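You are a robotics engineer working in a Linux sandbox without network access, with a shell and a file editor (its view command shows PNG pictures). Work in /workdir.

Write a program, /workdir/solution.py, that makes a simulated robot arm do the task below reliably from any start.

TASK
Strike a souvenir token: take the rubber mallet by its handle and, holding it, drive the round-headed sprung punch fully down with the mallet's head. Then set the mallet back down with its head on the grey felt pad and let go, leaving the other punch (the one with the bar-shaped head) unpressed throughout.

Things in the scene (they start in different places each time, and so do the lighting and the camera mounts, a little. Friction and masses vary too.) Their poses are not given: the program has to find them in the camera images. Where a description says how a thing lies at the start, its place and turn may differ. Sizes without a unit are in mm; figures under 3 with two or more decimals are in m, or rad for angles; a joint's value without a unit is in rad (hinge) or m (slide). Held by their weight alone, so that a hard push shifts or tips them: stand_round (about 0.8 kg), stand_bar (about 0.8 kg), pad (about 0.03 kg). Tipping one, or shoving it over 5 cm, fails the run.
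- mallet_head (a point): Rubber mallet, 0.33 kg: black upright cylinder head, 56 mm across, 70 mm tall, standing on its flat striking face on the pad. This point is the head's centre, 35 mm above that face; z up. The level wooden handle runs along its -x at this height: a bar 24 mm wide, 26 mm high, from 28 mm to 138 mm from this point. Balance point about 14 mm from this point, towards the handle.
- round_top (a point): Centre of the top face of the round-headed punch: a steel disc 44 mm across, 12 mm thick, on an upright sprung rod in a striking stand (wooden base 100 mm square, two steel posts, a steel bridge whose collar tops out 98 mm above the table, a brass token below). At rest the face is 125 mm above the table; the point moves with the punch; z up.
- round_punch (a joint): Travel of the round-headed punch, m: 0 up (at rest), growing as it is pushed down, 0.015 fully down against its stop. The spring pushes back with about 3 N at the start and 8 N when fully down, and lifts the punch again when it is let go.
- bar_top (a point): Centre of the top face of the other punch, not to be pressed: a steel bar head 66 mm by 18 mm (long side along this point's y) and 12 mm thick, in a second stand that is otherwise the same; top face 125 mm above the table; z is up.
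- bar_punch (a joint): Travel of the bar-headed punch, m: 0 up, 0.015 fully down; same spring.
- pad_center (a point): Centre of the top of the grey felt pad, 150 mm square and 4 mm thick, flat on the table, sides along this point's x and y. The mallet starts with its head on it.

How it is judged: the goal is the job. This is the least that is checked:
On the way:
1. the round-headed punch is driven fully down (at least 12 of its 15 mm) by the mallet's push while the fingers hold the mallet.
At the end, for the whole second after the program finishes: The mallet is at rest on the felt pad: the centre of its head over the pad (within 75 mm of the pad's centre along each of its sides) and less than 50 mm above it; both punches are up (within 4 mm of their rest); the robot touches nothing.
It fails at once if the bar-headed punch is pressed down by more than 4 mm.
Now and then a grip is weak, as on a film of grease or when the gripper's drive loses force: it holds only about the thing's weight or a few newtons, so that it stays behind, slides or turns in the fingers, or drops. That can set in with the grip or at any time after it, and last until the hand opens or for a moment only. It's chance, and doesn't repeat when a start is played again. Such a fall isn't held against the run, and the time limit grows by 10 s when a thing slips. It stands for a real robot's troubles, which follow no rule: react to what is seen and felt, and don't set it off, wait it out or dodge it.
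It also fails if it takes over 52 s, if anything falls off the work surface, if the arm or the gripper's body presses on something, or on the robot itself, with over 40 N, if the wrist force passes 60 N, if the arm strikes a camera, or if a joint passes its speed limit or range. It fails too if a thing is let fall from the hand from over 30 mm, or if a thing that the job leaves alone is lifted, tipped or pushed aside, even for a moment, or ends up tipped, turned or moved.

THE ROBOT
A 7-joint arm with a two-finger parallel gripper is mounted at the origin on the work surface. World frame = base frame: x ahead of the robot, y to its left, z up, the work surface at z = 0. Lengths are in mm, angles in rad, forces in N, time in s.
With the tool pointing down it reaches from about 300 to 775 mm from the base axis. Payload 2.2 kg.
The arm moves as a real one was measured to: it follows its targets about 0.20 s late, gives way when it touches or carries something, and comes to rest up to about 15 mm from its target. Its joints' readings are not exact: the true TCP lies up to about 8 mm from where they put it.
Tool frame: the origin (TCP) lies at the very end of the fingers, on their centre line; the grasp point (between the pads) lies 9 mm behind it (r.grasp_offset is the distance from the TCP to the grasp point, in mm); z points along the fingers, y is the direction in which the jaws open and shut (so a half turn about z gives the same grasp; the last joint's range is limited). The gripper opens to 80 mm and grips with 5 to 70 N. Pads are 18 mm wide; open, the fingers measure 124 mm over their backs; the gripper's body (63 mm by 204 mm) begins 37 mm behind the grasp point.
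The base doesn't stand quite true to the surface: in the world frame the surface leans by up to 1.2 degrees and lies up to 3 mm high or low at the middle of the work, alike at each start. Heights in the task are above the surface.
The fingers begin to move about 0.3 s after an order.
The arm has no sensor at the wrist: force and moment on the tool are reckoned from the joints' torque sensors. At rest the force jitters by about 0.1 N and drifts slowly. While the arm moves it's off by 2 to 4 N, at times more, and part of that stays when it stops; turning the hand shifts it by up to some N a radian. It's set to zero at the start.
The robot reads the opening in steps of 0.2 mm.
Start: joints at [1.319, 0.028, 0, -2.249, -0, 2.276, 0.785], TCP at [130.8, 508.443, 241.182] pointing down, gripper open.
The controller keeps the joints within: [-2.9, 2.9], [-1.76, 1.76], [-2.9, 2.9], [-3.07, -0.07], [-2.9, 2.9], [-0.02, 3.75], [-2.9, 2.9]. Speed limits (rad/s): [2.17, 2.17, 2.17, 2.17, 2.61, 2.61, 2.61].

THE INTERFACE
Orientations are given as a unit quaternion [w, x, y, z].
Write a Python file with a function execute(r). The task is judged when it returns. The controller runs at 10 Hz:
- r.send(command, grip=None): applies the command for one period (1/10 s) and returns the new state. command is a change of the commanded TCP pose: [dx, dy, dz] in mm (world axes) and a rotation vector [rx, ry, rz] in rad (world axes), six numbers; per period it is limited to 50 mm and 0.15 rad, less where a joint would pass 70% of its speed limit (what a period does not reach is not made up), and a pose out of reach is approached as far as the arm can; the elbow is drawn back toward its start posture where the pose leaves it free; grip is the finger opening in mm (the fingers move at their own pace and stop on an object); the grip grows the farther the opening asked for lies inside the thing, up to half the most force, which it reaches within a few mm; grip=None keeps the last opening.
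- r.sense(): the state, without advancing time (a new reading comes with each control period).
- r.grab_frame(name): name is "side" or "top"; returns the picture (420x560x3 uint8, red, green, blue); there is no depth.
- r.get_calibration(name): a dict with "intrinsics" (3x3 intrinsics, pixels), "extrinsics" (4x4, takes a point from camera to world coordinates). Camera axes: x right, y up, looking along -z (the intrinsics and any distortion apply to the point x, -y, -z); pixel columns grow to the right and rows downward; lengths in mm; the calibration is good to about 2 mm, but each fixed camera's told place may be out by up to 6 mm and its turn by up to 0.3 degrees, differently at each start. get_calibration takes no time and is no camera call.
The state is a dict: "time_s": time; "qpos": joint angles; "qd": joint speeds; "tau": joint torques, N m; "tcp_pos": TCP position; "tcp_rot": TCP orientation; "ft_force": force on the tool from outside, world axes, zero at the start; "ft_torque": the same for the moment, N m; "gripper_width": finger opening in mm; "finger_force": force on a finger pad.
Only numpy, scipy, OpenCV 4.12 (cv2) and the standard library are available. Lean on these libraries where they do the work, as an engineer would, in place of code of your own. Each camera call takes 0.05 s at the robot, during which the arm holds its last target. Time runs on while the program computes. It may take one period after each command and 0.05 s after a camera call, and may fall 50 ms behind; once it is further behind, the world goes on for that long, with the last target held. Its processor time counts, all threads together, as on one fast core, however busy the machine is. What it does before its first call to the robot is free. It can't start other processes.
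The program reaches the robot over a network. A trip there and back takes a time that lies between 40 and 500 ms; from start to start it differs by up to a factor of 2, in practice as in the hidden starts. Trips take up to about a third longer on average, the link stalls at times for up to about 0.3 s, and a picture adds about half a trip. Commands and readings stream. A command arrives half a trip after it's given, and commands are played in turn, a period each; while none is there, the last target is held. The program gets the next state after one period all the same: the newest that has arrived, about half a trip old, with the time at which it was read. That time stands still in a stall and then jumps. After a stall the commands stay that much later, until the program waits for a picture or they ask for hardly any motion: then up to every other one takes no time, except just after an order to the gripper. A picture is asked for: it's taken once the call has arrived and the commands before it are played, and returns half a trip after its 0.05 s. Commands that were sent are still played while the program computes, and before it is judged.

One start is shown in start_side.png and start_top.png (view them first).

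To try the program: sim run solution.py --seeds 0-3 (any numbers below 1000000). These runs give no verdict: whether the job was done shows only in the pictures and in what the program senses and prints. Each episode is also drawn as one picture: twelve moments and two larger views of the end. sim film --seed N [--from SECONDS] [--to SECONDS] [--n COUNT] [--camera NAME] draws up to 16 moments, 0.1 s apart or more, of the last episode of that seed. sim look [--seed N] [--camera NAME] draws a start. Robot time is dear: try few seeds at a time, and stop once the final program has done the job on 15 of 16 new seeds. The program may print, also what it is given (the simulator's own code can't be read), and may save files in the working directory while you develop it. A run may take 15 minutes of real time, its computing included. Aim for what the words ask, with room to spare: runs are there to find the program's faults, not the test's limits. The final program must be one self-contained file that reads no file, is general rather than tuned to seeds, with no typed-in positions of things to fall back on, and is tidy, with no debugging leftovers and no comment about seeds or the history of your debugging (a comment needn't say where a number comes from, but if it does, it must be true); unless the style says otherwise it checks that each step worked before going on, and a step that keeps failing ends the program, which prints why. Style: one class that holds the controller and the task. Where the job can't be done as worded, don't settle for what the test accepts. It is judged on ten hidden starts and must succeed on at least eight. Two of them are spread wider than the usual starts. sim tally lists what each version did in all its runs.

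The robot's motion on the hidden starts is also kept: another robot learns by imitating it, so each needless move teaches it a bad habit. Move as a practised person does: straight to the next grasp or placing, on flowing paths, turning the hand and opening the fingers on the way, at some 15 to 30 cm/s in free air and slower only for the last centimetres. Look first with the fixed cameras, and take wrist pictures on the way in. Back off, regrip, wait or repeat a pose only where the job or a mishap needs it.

View /workdir/start_side.png

View /workdir/start_top.png

```bash
cd /workdir; ls -la; sim --help; sim run --help; sim look --help; sim film --help; nproc; python3 -c "import cv2,scipy,numpy;print(cv2.__version__,scipy.__version__,numpy.__version__)"; python3 -c "import matplotlib"
```

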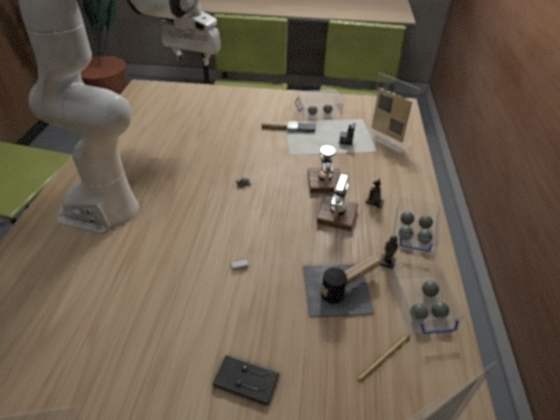

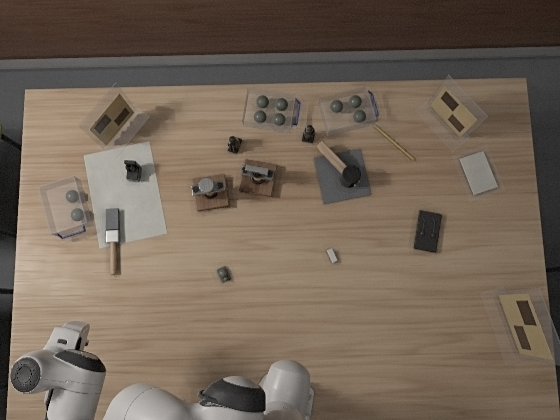

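```text
total 596
drwxr-xr-x  3 agent agent   4096 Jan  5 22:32 .
drwxr-xr-x 23 root  root    4096 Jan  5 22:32 ..
drwxr-xr-x  2 agent agent   4096 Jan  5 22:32 pics
-rw-r--r--  1 agent agent 294983 Jan  1  1970 start_side.png
-rw-r--r--  1 agent agent 297409 Jan  1  1970 start_top.png
usage: sim [-h] {run,look,film,tally} ...

positional arguments:
  {run,look,film,tally}

options:
  -h, --help            show this help message and exit
usage: sim run [-h] [--seeds SEEDS] [--film] program

positional arguments:
  program

options:
  -h, --help     show this help message and exit
  --seeds SEEDS
  --film
usage: sim look [-h] [--seed SEED] [--camera CAMERA]

options:
  -h, --help       show this help message and exit
  --seed SEED
  --camera CAMERA
usage: sim film [-h] [--seed SEED] [--from START] [--to STOP] [--n N]
                [--camera CAMERA]

options:
  -h, --help       show this help message and exit
  --seed SEED
  --from START
  --to STOP
  --n N
  --camera CAMERA
4
4.12.0 1.16.1 2.3.5
Traceback (most recent call last):
  File "<string>", line 1, in <module>
    import matplotlib
ModuleNotFoundError: No module named 'matplotlib'
```

```bash
cd /workdir; time sim look --seed 1; sim look --seed 2 --camera top; ls -la pics . ; sim tally
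```

```text
picture: /workdir/pics/look_1.png
picture: /workdir/pics/look_2.png
.:
total 596
drwxr-xr-x  3 agent agent   4096 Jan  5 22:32 .
drwxr-xr-x 23 root  root    4096 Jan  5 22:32 ..
drwxr-xr-x  2 agent agent   4096 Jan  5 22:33 pics
-rw-r--r--  1 agent agent 294983 Jan  1  1970 start_side.png
-rw-r--r--  1 agent agent 297409 Jan  1  1970 start_top.png

pics:
total 592
drwxr-xr-x 2 agent agent   4096 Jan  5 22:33 .
drwxr-xr-x 3 agent agent   4096 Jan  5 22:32 ..
-rw-r--r-- 1 agent agent 291999 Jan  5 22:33 look_1.png
-rw-r--r-- 1 agent agent 300664 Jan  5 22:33 look_2.png
no runs yet

real	0m1.483s
user	0m0.021s
sys	0m0.007s
```

```bash
cd /workdir; mkdir -p looks; for s in $(seq 0 23); do for c in top side; do sim look --seed $s --camera $c >/dev/null; cp pics/look_$s.png looks/${c}_$s.png; done; done
cat > mont.py <<'E'
import cv2,numpy as np
for c in ('top','side'):
  for k in range(2):
    ims=[cv2.imread(f'looks/{c}_{s}.png') for s in range(12*k,12*k+12)]
    cv2.imwrite(f'm_{c}{k}.png',np.vstack([np.hstack(ims[i*3:i*3+3]) for i in range(4)]))
E
python3 mont.py
mkdir -p data
cat > capture.py <<'E'
import pickle, hashlib, time
def execute(r):
    d={'s':r.sense()}
    for n in ('top','side'):
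        d[n]=r.grab_frame(n); d[n+'_cal']=r.get_calibration(n); print(r.sense()['time_s'])
    for n in ('top','side'):
        d[n+'2']=r.grab_frame(n)
    print({k:v for k,v in d.items() if 'cal' in k or k=='s'}, r.grasp_offset, [a for a in dir(r) if a[0]!='_'])
    pickle.dump(d,open('data/%s.pkl'%hashlib.md5(d['top_cal']['extrinsics'].__repr__().encode()).hexdigest()[:8],'wb'))
E
time sim run capture.py --seeds 0-1; ls data
```

View /workdir/m_top0.png

View /workdir/m_side0.png

```text
seed 0: ran (1.94 s)
  peaks (forces smoothed over 0.04 s; joint_speed as a share of its limit): {'wrist_N': 0.03, 'joint_speed': 0.0}
  printed:
    0.125
    0.2667
    {'s': {'time_s': 0.0, 'qpos': array([ 1.31889536e+00,  2.65900107e-02,  6.87863938e-05, -2.24910618e+00,
           -3.03133411e-07,  2.27638202e+00,  7.85408288e-01]), 'qd': array([-1.19977475e-03, -9.27662237e-04, -9.59455856e-04,  5.53573630e-04,
            8.31053010e-04,  2.06338338e-03,  5.53215665e-05]), 'tau': array([-4.03562159e-01, -2.89983105e+01, -3.18464832e-01,  2.07593105e+01,
            4.76309338e-01,  2.23644198e+00,  1.45428643e-02]), 'tcp_pos': array([130.8094791 , 508.40424686, 241.57788435]), 'tcp_rot': array([-2.10739449e-04,  7.90313032e-01,  6.12703185e-01,  2.70518101e-04]), 'ft_force': array([0., 0., 0.]), 'ft_torque': array([-0.00187385, -0.00121208, -0.00281857]), 'finger_force': 0.0, 'gripper_width': 80.494}, 'top_cal': {'intrinsics': array([[555.2198646 ,   0.        , 277.48874531],
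           [  0.        , 555.2198646 , 213.68434094],
           [  0.        ,   0.        ,   1.        ]]), 'extrinsics': array([[-7.34727560e-03,  9.86416806e-01, -1.64097237e-01,
             2.48921828e+02],
           [-9.99933135e-01, -8.71283373e-03, -7.60342660e-03,
            -2.62793029e+01],
           [-8.92989971e-03,  1.64030400e-01,  9.86414864e-01,
             1.66816171e+03],
           [ 0.00000000e+00,  0.00000000e+00,  0.00000000e+00,
             1.00000000e+00]])}, 'side_cal': {'intrinsics': array([[434.13779001,   0.        , 280.8873237 ],
           [  0.        , 434.13779001, 199.99473348],
           [  0.        ,   0.        ,   1.        ]]), 'extrinsics': array([[ 9.98389263e-01, -3.33798560e-02,  4.58766153e-02,
             5.63115086e+02],
           [ 5.66376208e-02,  6.33782898e-01, -7.71434649e-01,
            -8.89523466e+02],
           [-3.32543669e-03,  7.72790414e-01,  6.34652596e-01,
             8.22718313e+02],
           [ 0.00000000e+00,  0.00000000e+00,  0.00000000e+00,
             1.00000000e+00]])}} 8.8 ['MotionError', 'get_calibration', 'grab_frame', 'grasp_offset', 'send', 'sense']
seed 1: ran (1.89 s)
  peaks (forces smoothed over 0.04 s; joint_speed as a share of its limit): {'wrist_N': 0.03, 'joint_speed': 0.0}
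  printed:
    0.1083
    0.2667
    {'s': {'time_s': 0.0, 'qpos': array([ 1.31890069e+00,  2.65949002e-02,  6.13460183e-05, -2.24911149e+00,
            1.20398795e-06,  2.27639614e+00,  7.85397742e-01]), 'qd': array([-0.00102864, -0.00049305,  0.0012733 ,  0.00156599,  0.00097795,
            0.00117507,  0.0003906 ]), 'tau': array([-3.98091698e-01, -2.89576051e+01, -2.98896249e-01,  2.08077657e+01,
            5.12569216e-01,  2.25207571e+00,  1.39055268e-02]), 'tcp_pos': array([130.8105284 , 508.404487  , 241.57425627]), 'tcp_rot': array([-2.12311560e-04,  7.90310745e-01,  6.12706135e-01,  2.71774141e-04]), 'ft_force': array([0., 0., 0.]), 'ft_torque': array([ 0.00278139, -0.0063637 ,  0.00188277]), 'finger_force': 0.0, 'gripper_width': 80.494}, 'top_cal': {'intrinsics': array([[555.2198646 ,   0.        , 277.48874531],
           [  0.        , 555.2198646 , 213.68434094],
           [  0.        ,   0.        ,   1.        ]]), 'extrinsics': array([[-1.99782164e-02,  9.85266505e-01, -1.69855187e-01,
             2.31646634e+02],
           [-9.99686356e-01, -2.22516752e-02, -1.14914358e-02,
            -1.59118313e+01],
           [-1.51016893e-02,  1.69572334e-01,  9.85402031e-01,
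             1.68951168e+03],
           [ 0.00000000e+00,  0.00000000e+00,  0.00000000e+00,
             1.00000000e+00]])}, 'side_cal': {'intrinsics': array([[434.13779001,   0.        , 280.8873237 ],
           [  0.        , 434.13779001, 199.99473348],
           [  0.        ,   0.        ,   1.        ]]), 'extrinsics': array([[ 9.98906292e-01,  2.69153564e-03,  4.66794892e-02,
             5.62839509e+02],
           [ 3.39333115e-02,  6.45100331e-01, -7.63344020e-01,
            -8.75334688e+02],
           [-3.21675216e-02,  7.64093135e-01,  6.44303447e-01,
             8.37278419e+02],
           [ 0.00000000e+00,  0.00000000e+00,  0.00000000e+00,
             1.00000000e+00]])}} 8.8 ['MotionError', 'get_calibration', 'grab_frame', 'grasp_offset', 'send', 'sense']
2 run
4612cb67.pkl
7fd57dd0.pkl
cp: cannot stat 'pics/look_0.png': No such file or directory
cp: cannot stat 'pics/look_0.png': No such file or directory
[ WARN:0@0.007] global loadsave.cpp:275 findDecoder imread_('looks/top_0.png'): can't open/read file: check file path/integrity
Traceback (most recent call last):
  File "/workdir/mont.py", line 5, in <module>
    cv2.imwrite(f'm_{c}{k}.png',np.vstack([np.hstack(ims[i*3:i*3+3]) for i in range(4)]))
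                                           ~~~~~~~~~^^^^^^^^^^^^^^^^
ValueError: all the input arrays must have same number of dimensions, but the array at index 0 has 1 dimension(s) and the array at index 1 has 3 dimension(s)

real	0m2.192s
user	0m0.028s
sys	0m0.000s
```

```text
The path /workdir/m_top0.png does not exist. Please provide a valid path.
```

```text
The path /workdir/m_side0.png does not exist. Please provide a valid path.
```

```bash
cd /workdir; ls pics looks | head -100 | tr '\n' ' '; for c in top side; do sim look --seed 24 --camera $c;  cp pics/look_24.png looks/${c}_24.png; done; sim look --seed 0; md5sum looks/* | sort | head
```

```text
looks: side_1.png side_10.png side_11.png side_12.png side_13.png side_14.png side_15.png side_16.png side_17.png side_18.png side_19.png side_2.png side_20.png side_21.png side_22.png side_23.png side_3.png side_4.png side_5.png side_6.png side_7.png side_8.png side_9.png top_1.png top_10.png top_11.png top_12.png top_13.png top_14.png top_15.png top_16.png top_17.png top_18.png top_19.png top_2.png top_20.png top_21.png top_22.png top_23.png top_3.png top_4.png top_5.png top_6.png top_7.png top_8.png top_9.png  pics: look_1.png look_10.png look_11.png look_12.png look_13.png look_14.png look_15.png look_16.png look_17.png look_18.png look_19.png look_2.png look_20.png look_21.png look_22.png look_23.png look_24.png look_25.png look_26.png look_27.png look_28.png look_29.png look_3.png look_30.png look_31.png look_32.png look_33.png look_34.png look_35.png look_36.png look_37.png look_38.png look_39.png look_4.png look_40.png look_41.png look_42.png look_43.png look_44.png look_45.png look_46.png look_47.png look_48.png look_49.png look_5.png look_50.png look_6.png look_7.png look_8.png look_9.png picture: /workdir/pics/look_51.png
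picture: /workdir/pics/look_52.png
picture: /workdir/pics/look_53.png
055e1011b40536ea524532f9c1177650  looks/side_23.png
055e1011b40536ea524532f9c1177650  looks/top_23.png
0e0d06c32fb4836bb4e3545ff8d46635  looks/side_13.png
0e0d06c32fb4836bb4e3545ff8d46635  looks/top_13.png
3132b8be5e4915f81e55e1cb6ea31ae4  looks/side_2.png
3132b8be5e4915f81e55e1cb6ea31ae4  looks/side_7.png
3132b8be5e4915f81e55e1cb6ea31ae4  looks/top_2.png
3132b8be5e4915f81e55e1cb6ea31ae4  looks/top_7.png
328f0c3da1b7810ae0ec2a596a428614  looks/side_24.png
328f0c3da1b7810ae0ec2a596a428614  looks/top_24.png
```

```bash
cd /workdir; for s in $(seq 0 24); do cp pics/look_$((3+2*s)).png looks/top_$s.png; cp pics/look_$((4+2*s)).png looks/side_$s.png; done; python3 mont.py
```

View /workdir/m_top0.png

View /workdir/m_side0.png

View /workdir/m_top1.png

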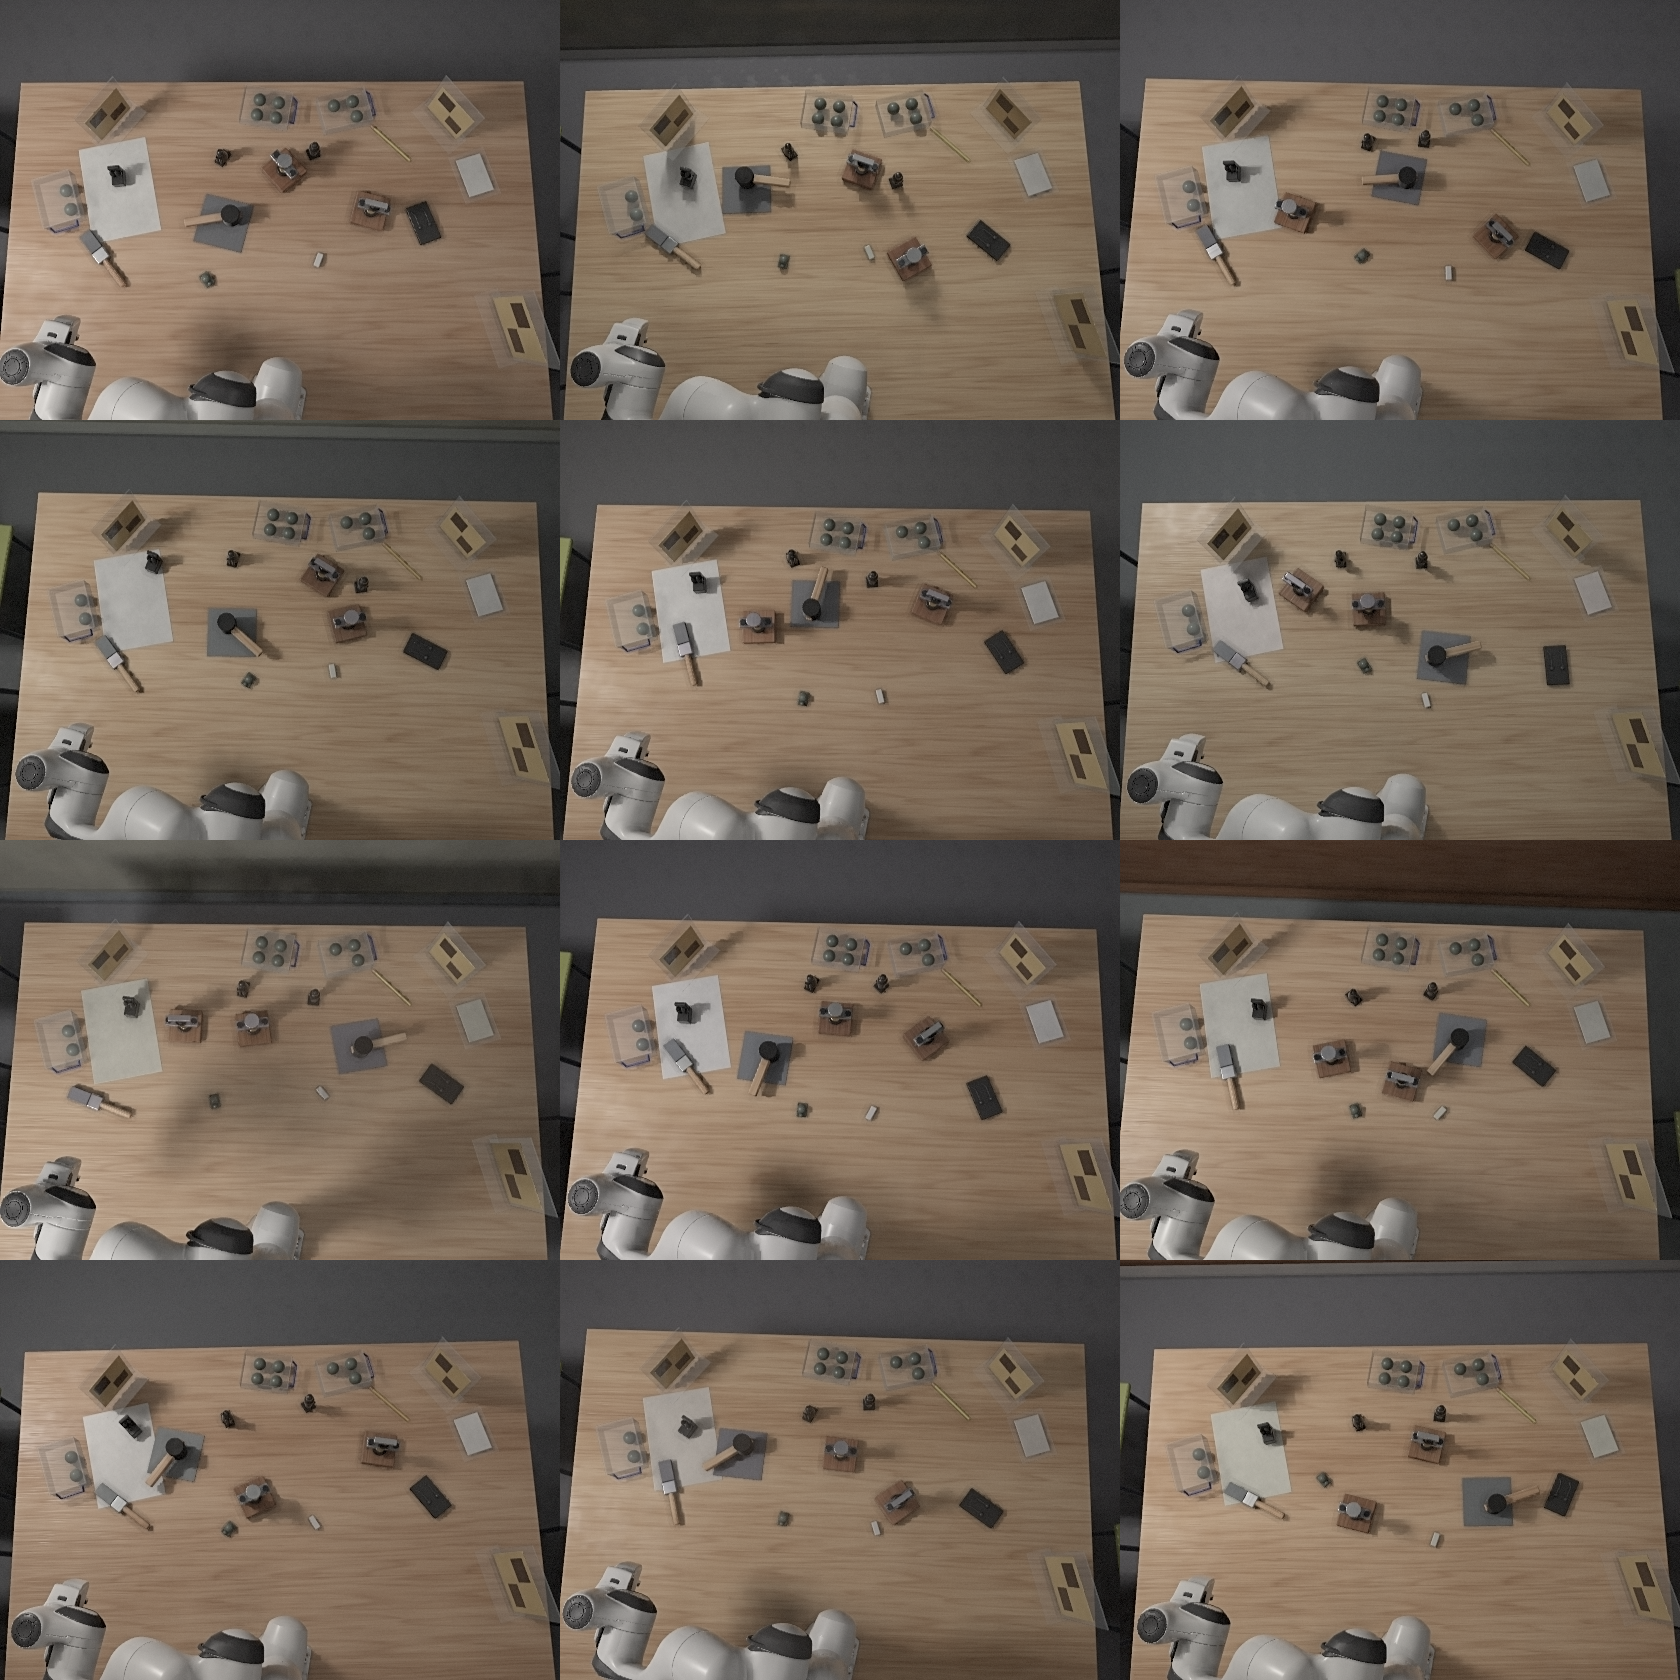

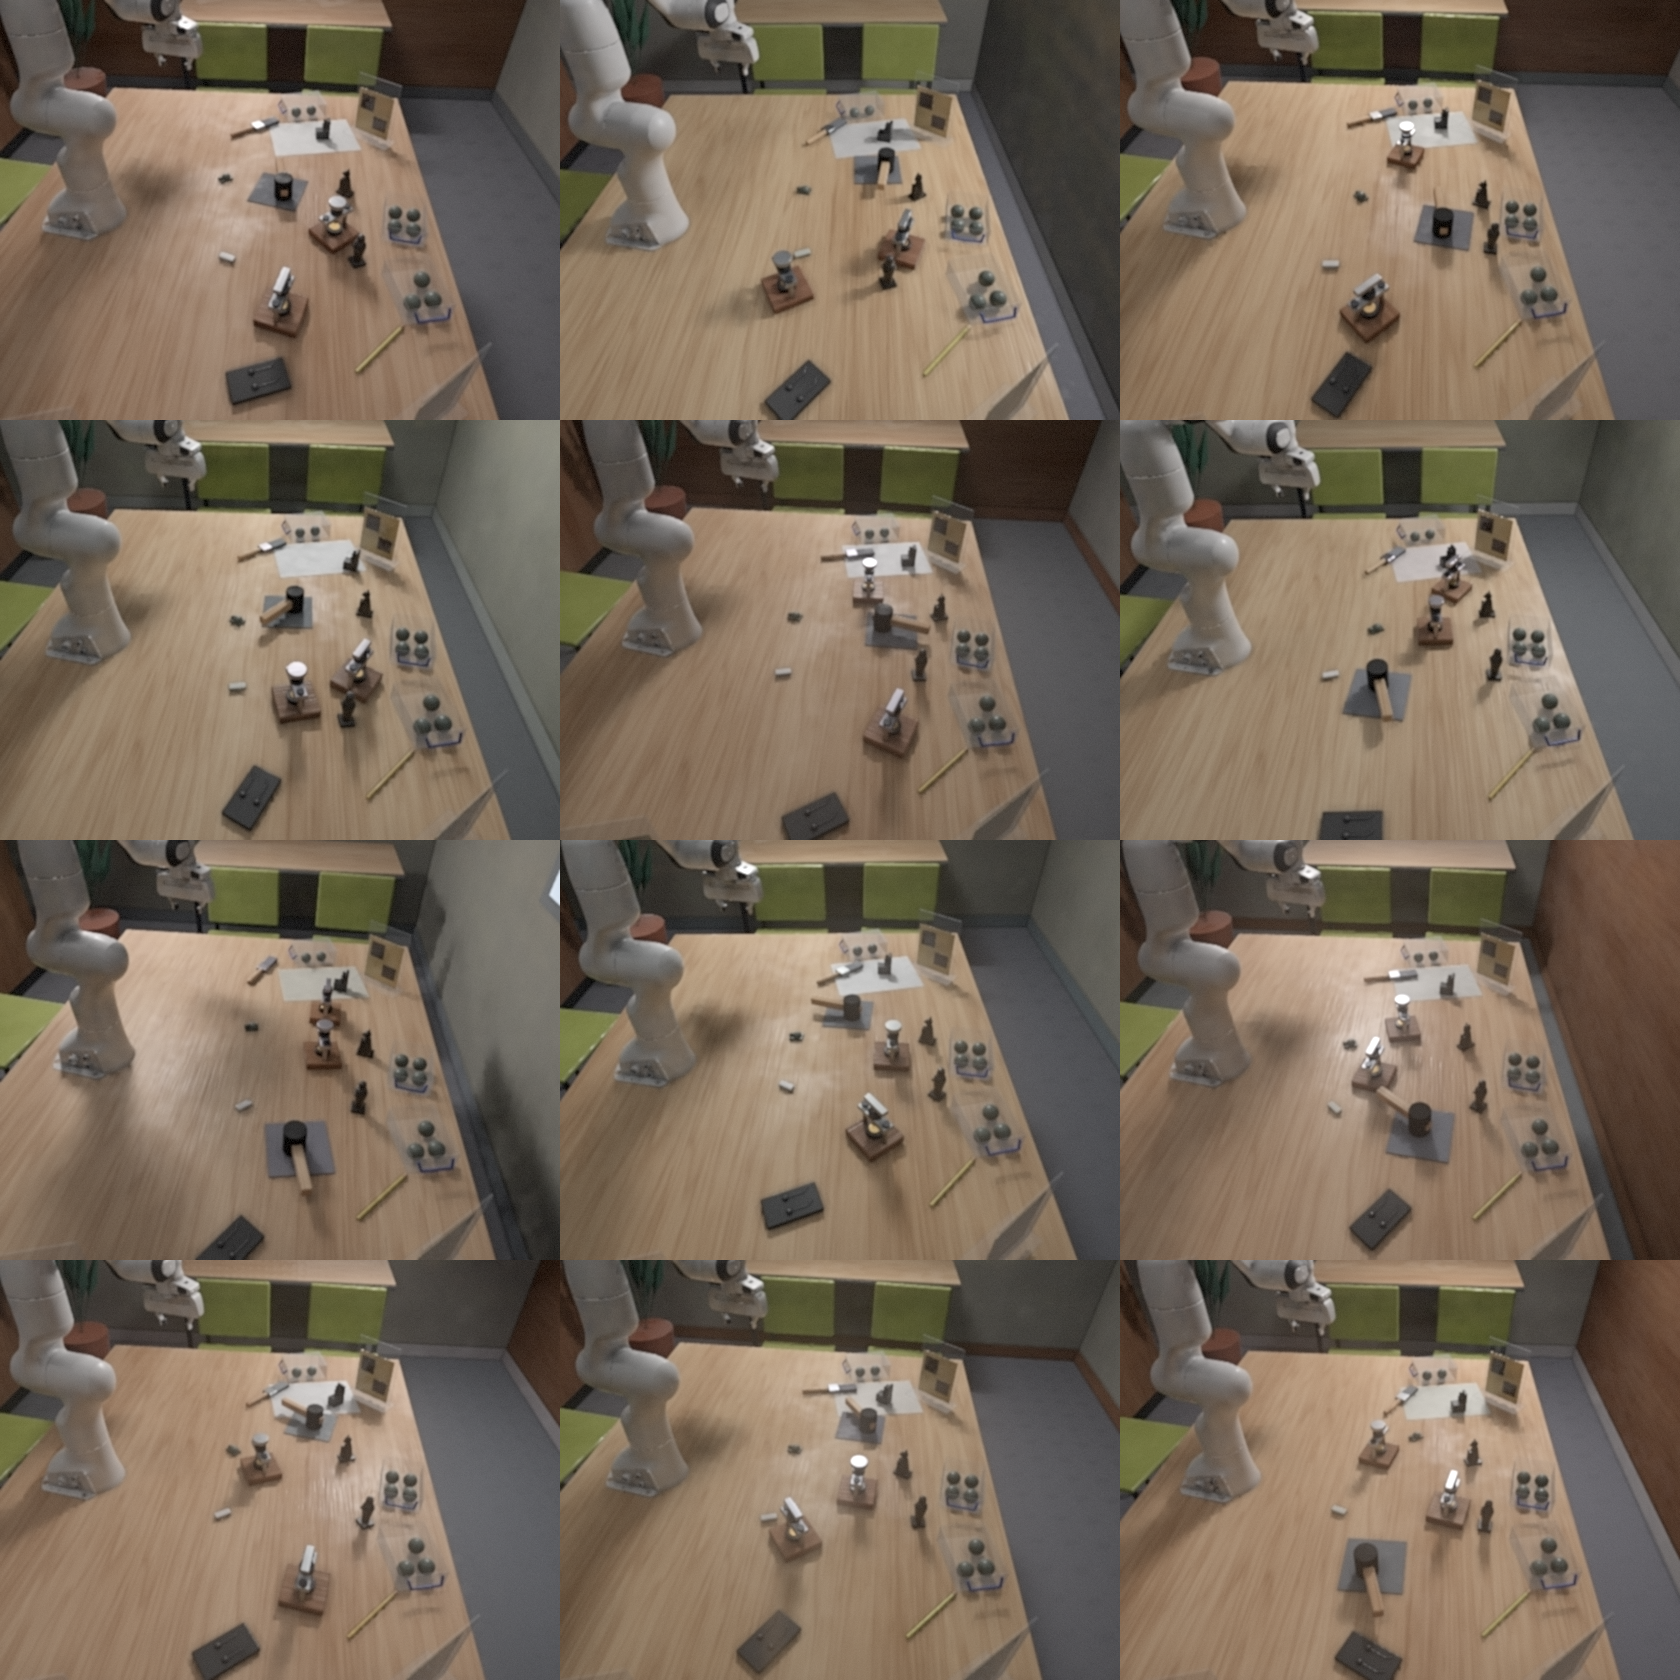

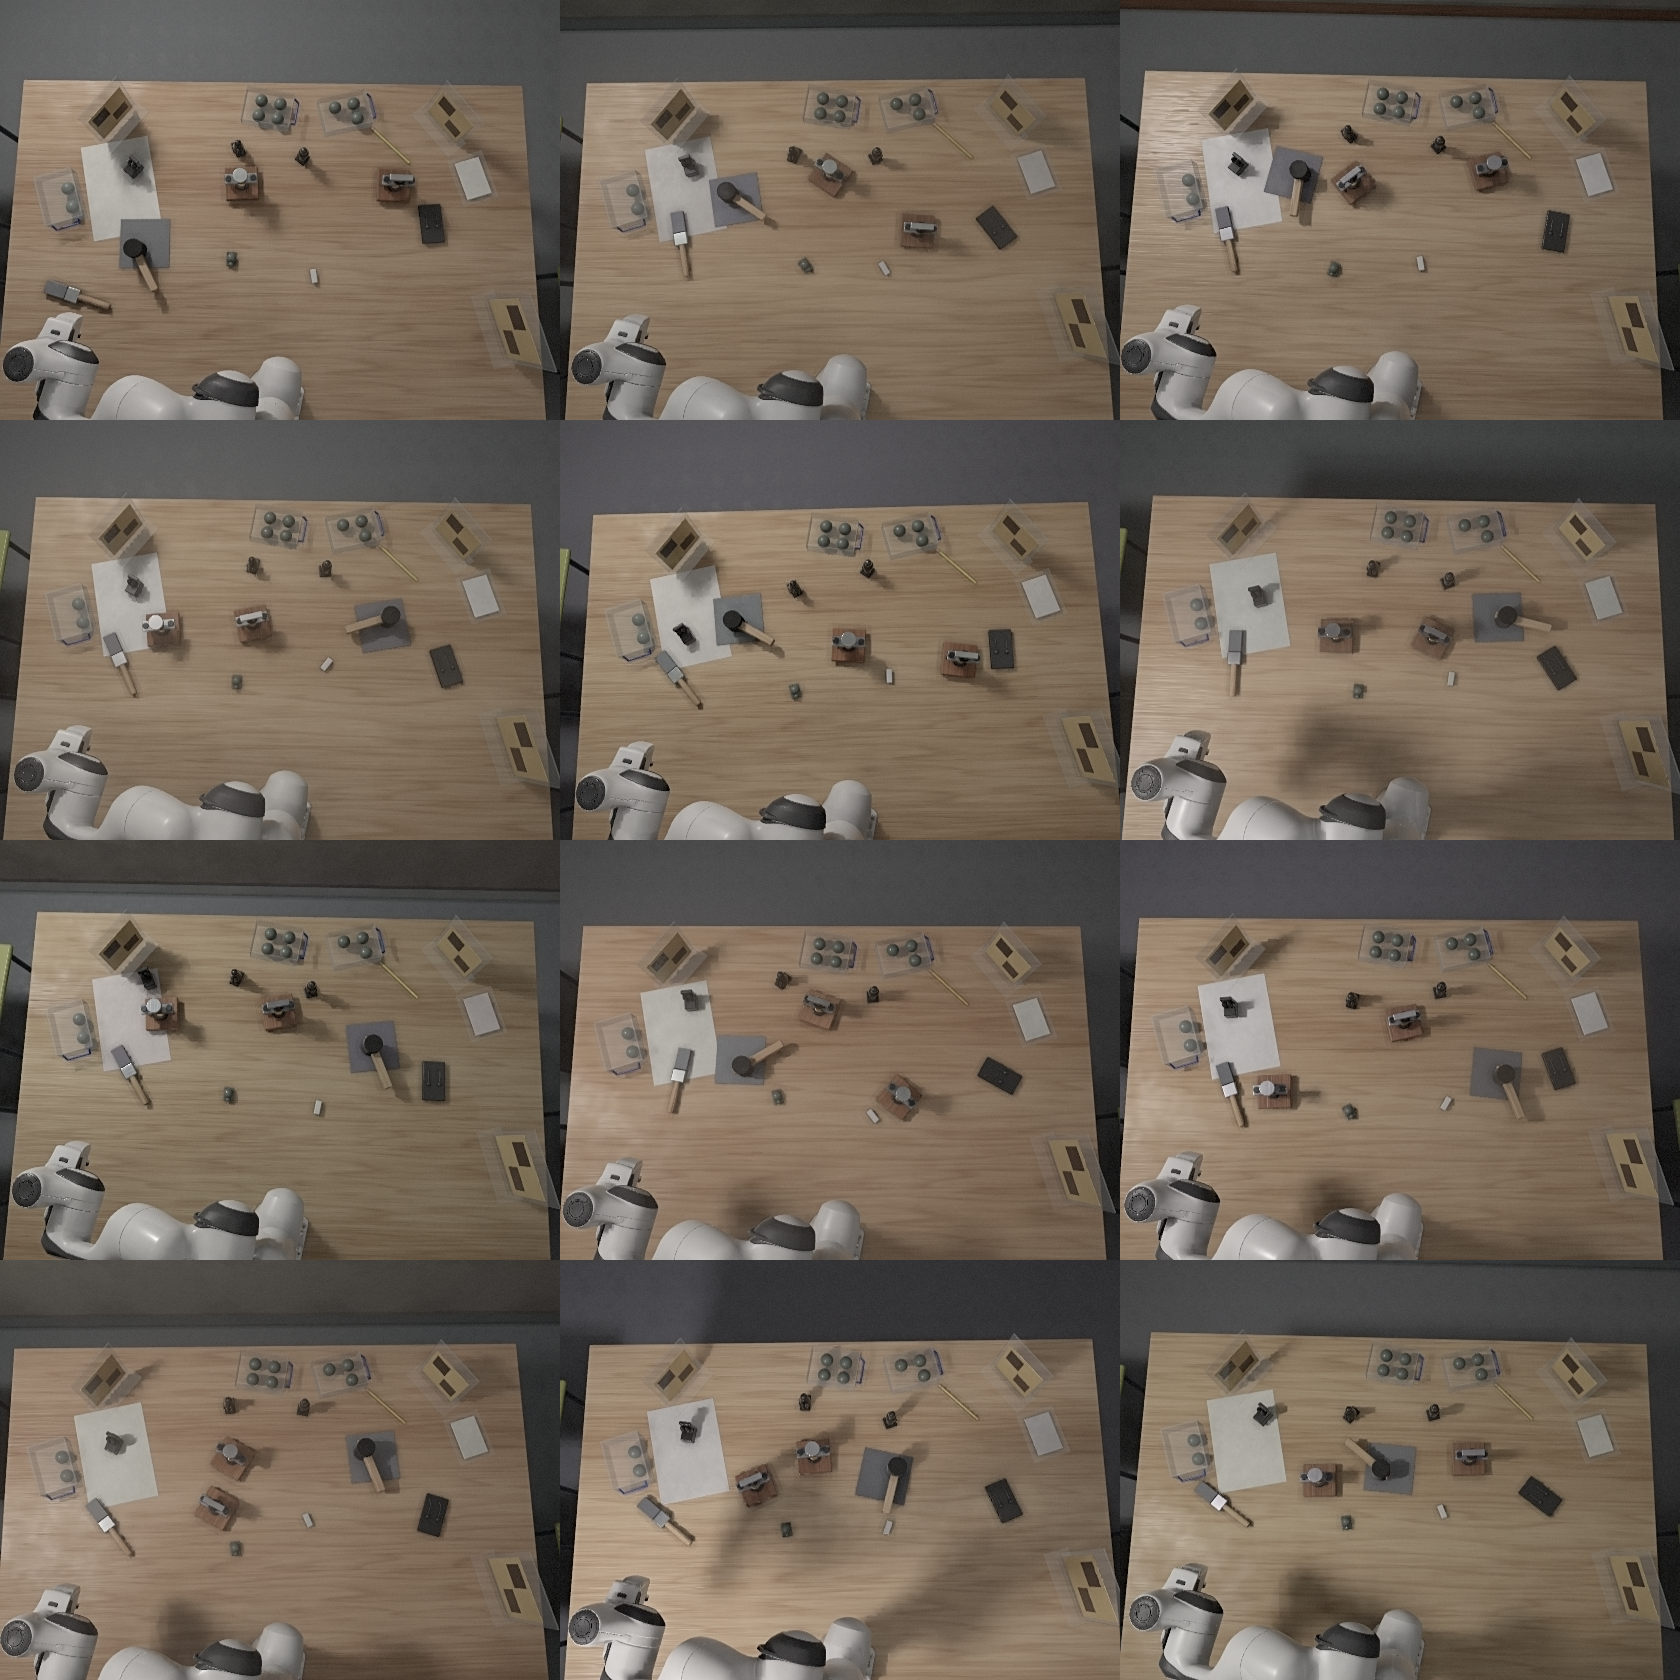

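```bash
cd /workdir; cat > capture.py <<'E'
import pickle, hashlib
def execute(r):
    d={}
    for n in ('top','side'):
        d[n]=r.grab_frame(n); d[n+'_cal']=r.get_calibration(n)
    h=hashlib.md5(d['top_cal']['extrinsics'].__repr__().encode()).hexdigest()[:8]
    print('KEY',h,r.sense()['time_s'])
    pickle.dump(d,open('data/%s.pkl'%h,'wb'))
E
mv data/4612cb67.pkl a.pkl; mv data/7fd57dd0.pkl b.pkl
sim run capture.py --seeds 2-23 > cap.log; python3 - <<'E'
import re,os,pickle
t=open('cap.log').read()
for s,h,tt in re.findall(r'seed (\d+):.*?KEY (\w+) (\S+)',t,re.S): os.rename(f'data/{h}.pkl',f'data/s{s}.pkl'); print(s,tt,end='; ')
for f in 'ab':
    d=pickle.load(open(f+'.pkl','rb')); os.rename(f+'.pkl','data/s%d.pkl'%(0 if d['top_cal']['extrinsics'][0,3]>240 else 1))
import cv2,numpy as np
rows=[]
for s in (0,6,17,21):
    d=pickle.load(open(f'data/s{s}.pkl','rb'))
    rows.append(cv2.resize(d['top'][130:260,150:420,::-1],None,fx=5,fy=5,interpolation=cv2.INTER_CUBIC))
cv2.imwrite('z.png',np.vstack(rows[:3]))
rows=[]
for s in (0,3,7):
    d=pickle.load(open(f'data/s{s}.pkl','rb'))
    rows.append(cv2.resize(d['side'][150:340,240:385,::-1],None,fx=4.5,fy=4.5,interpolation=cv2.INTER_CUBIC))
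cv2.imwrite('z2.png',np.hstack(rows))
E
```

View /workdir/z.png

View /workdir/z2.png

```text
2 0.225; 3 0.2583; 4 0.2167; 5 0.2667; 6 0.2667; 7 0.225; 8 0.2333; 9 0.2667; 10 0.2667; 11 0.225; 12 0.2333; 13 0.225; 14 0.2333; 15 0.25; 16 0.2417; 17 0.225; 18 0.2667; 19 0.2167; 20 0.25; 21 0.2333; 22 0.2167; 23 0.2167;
```

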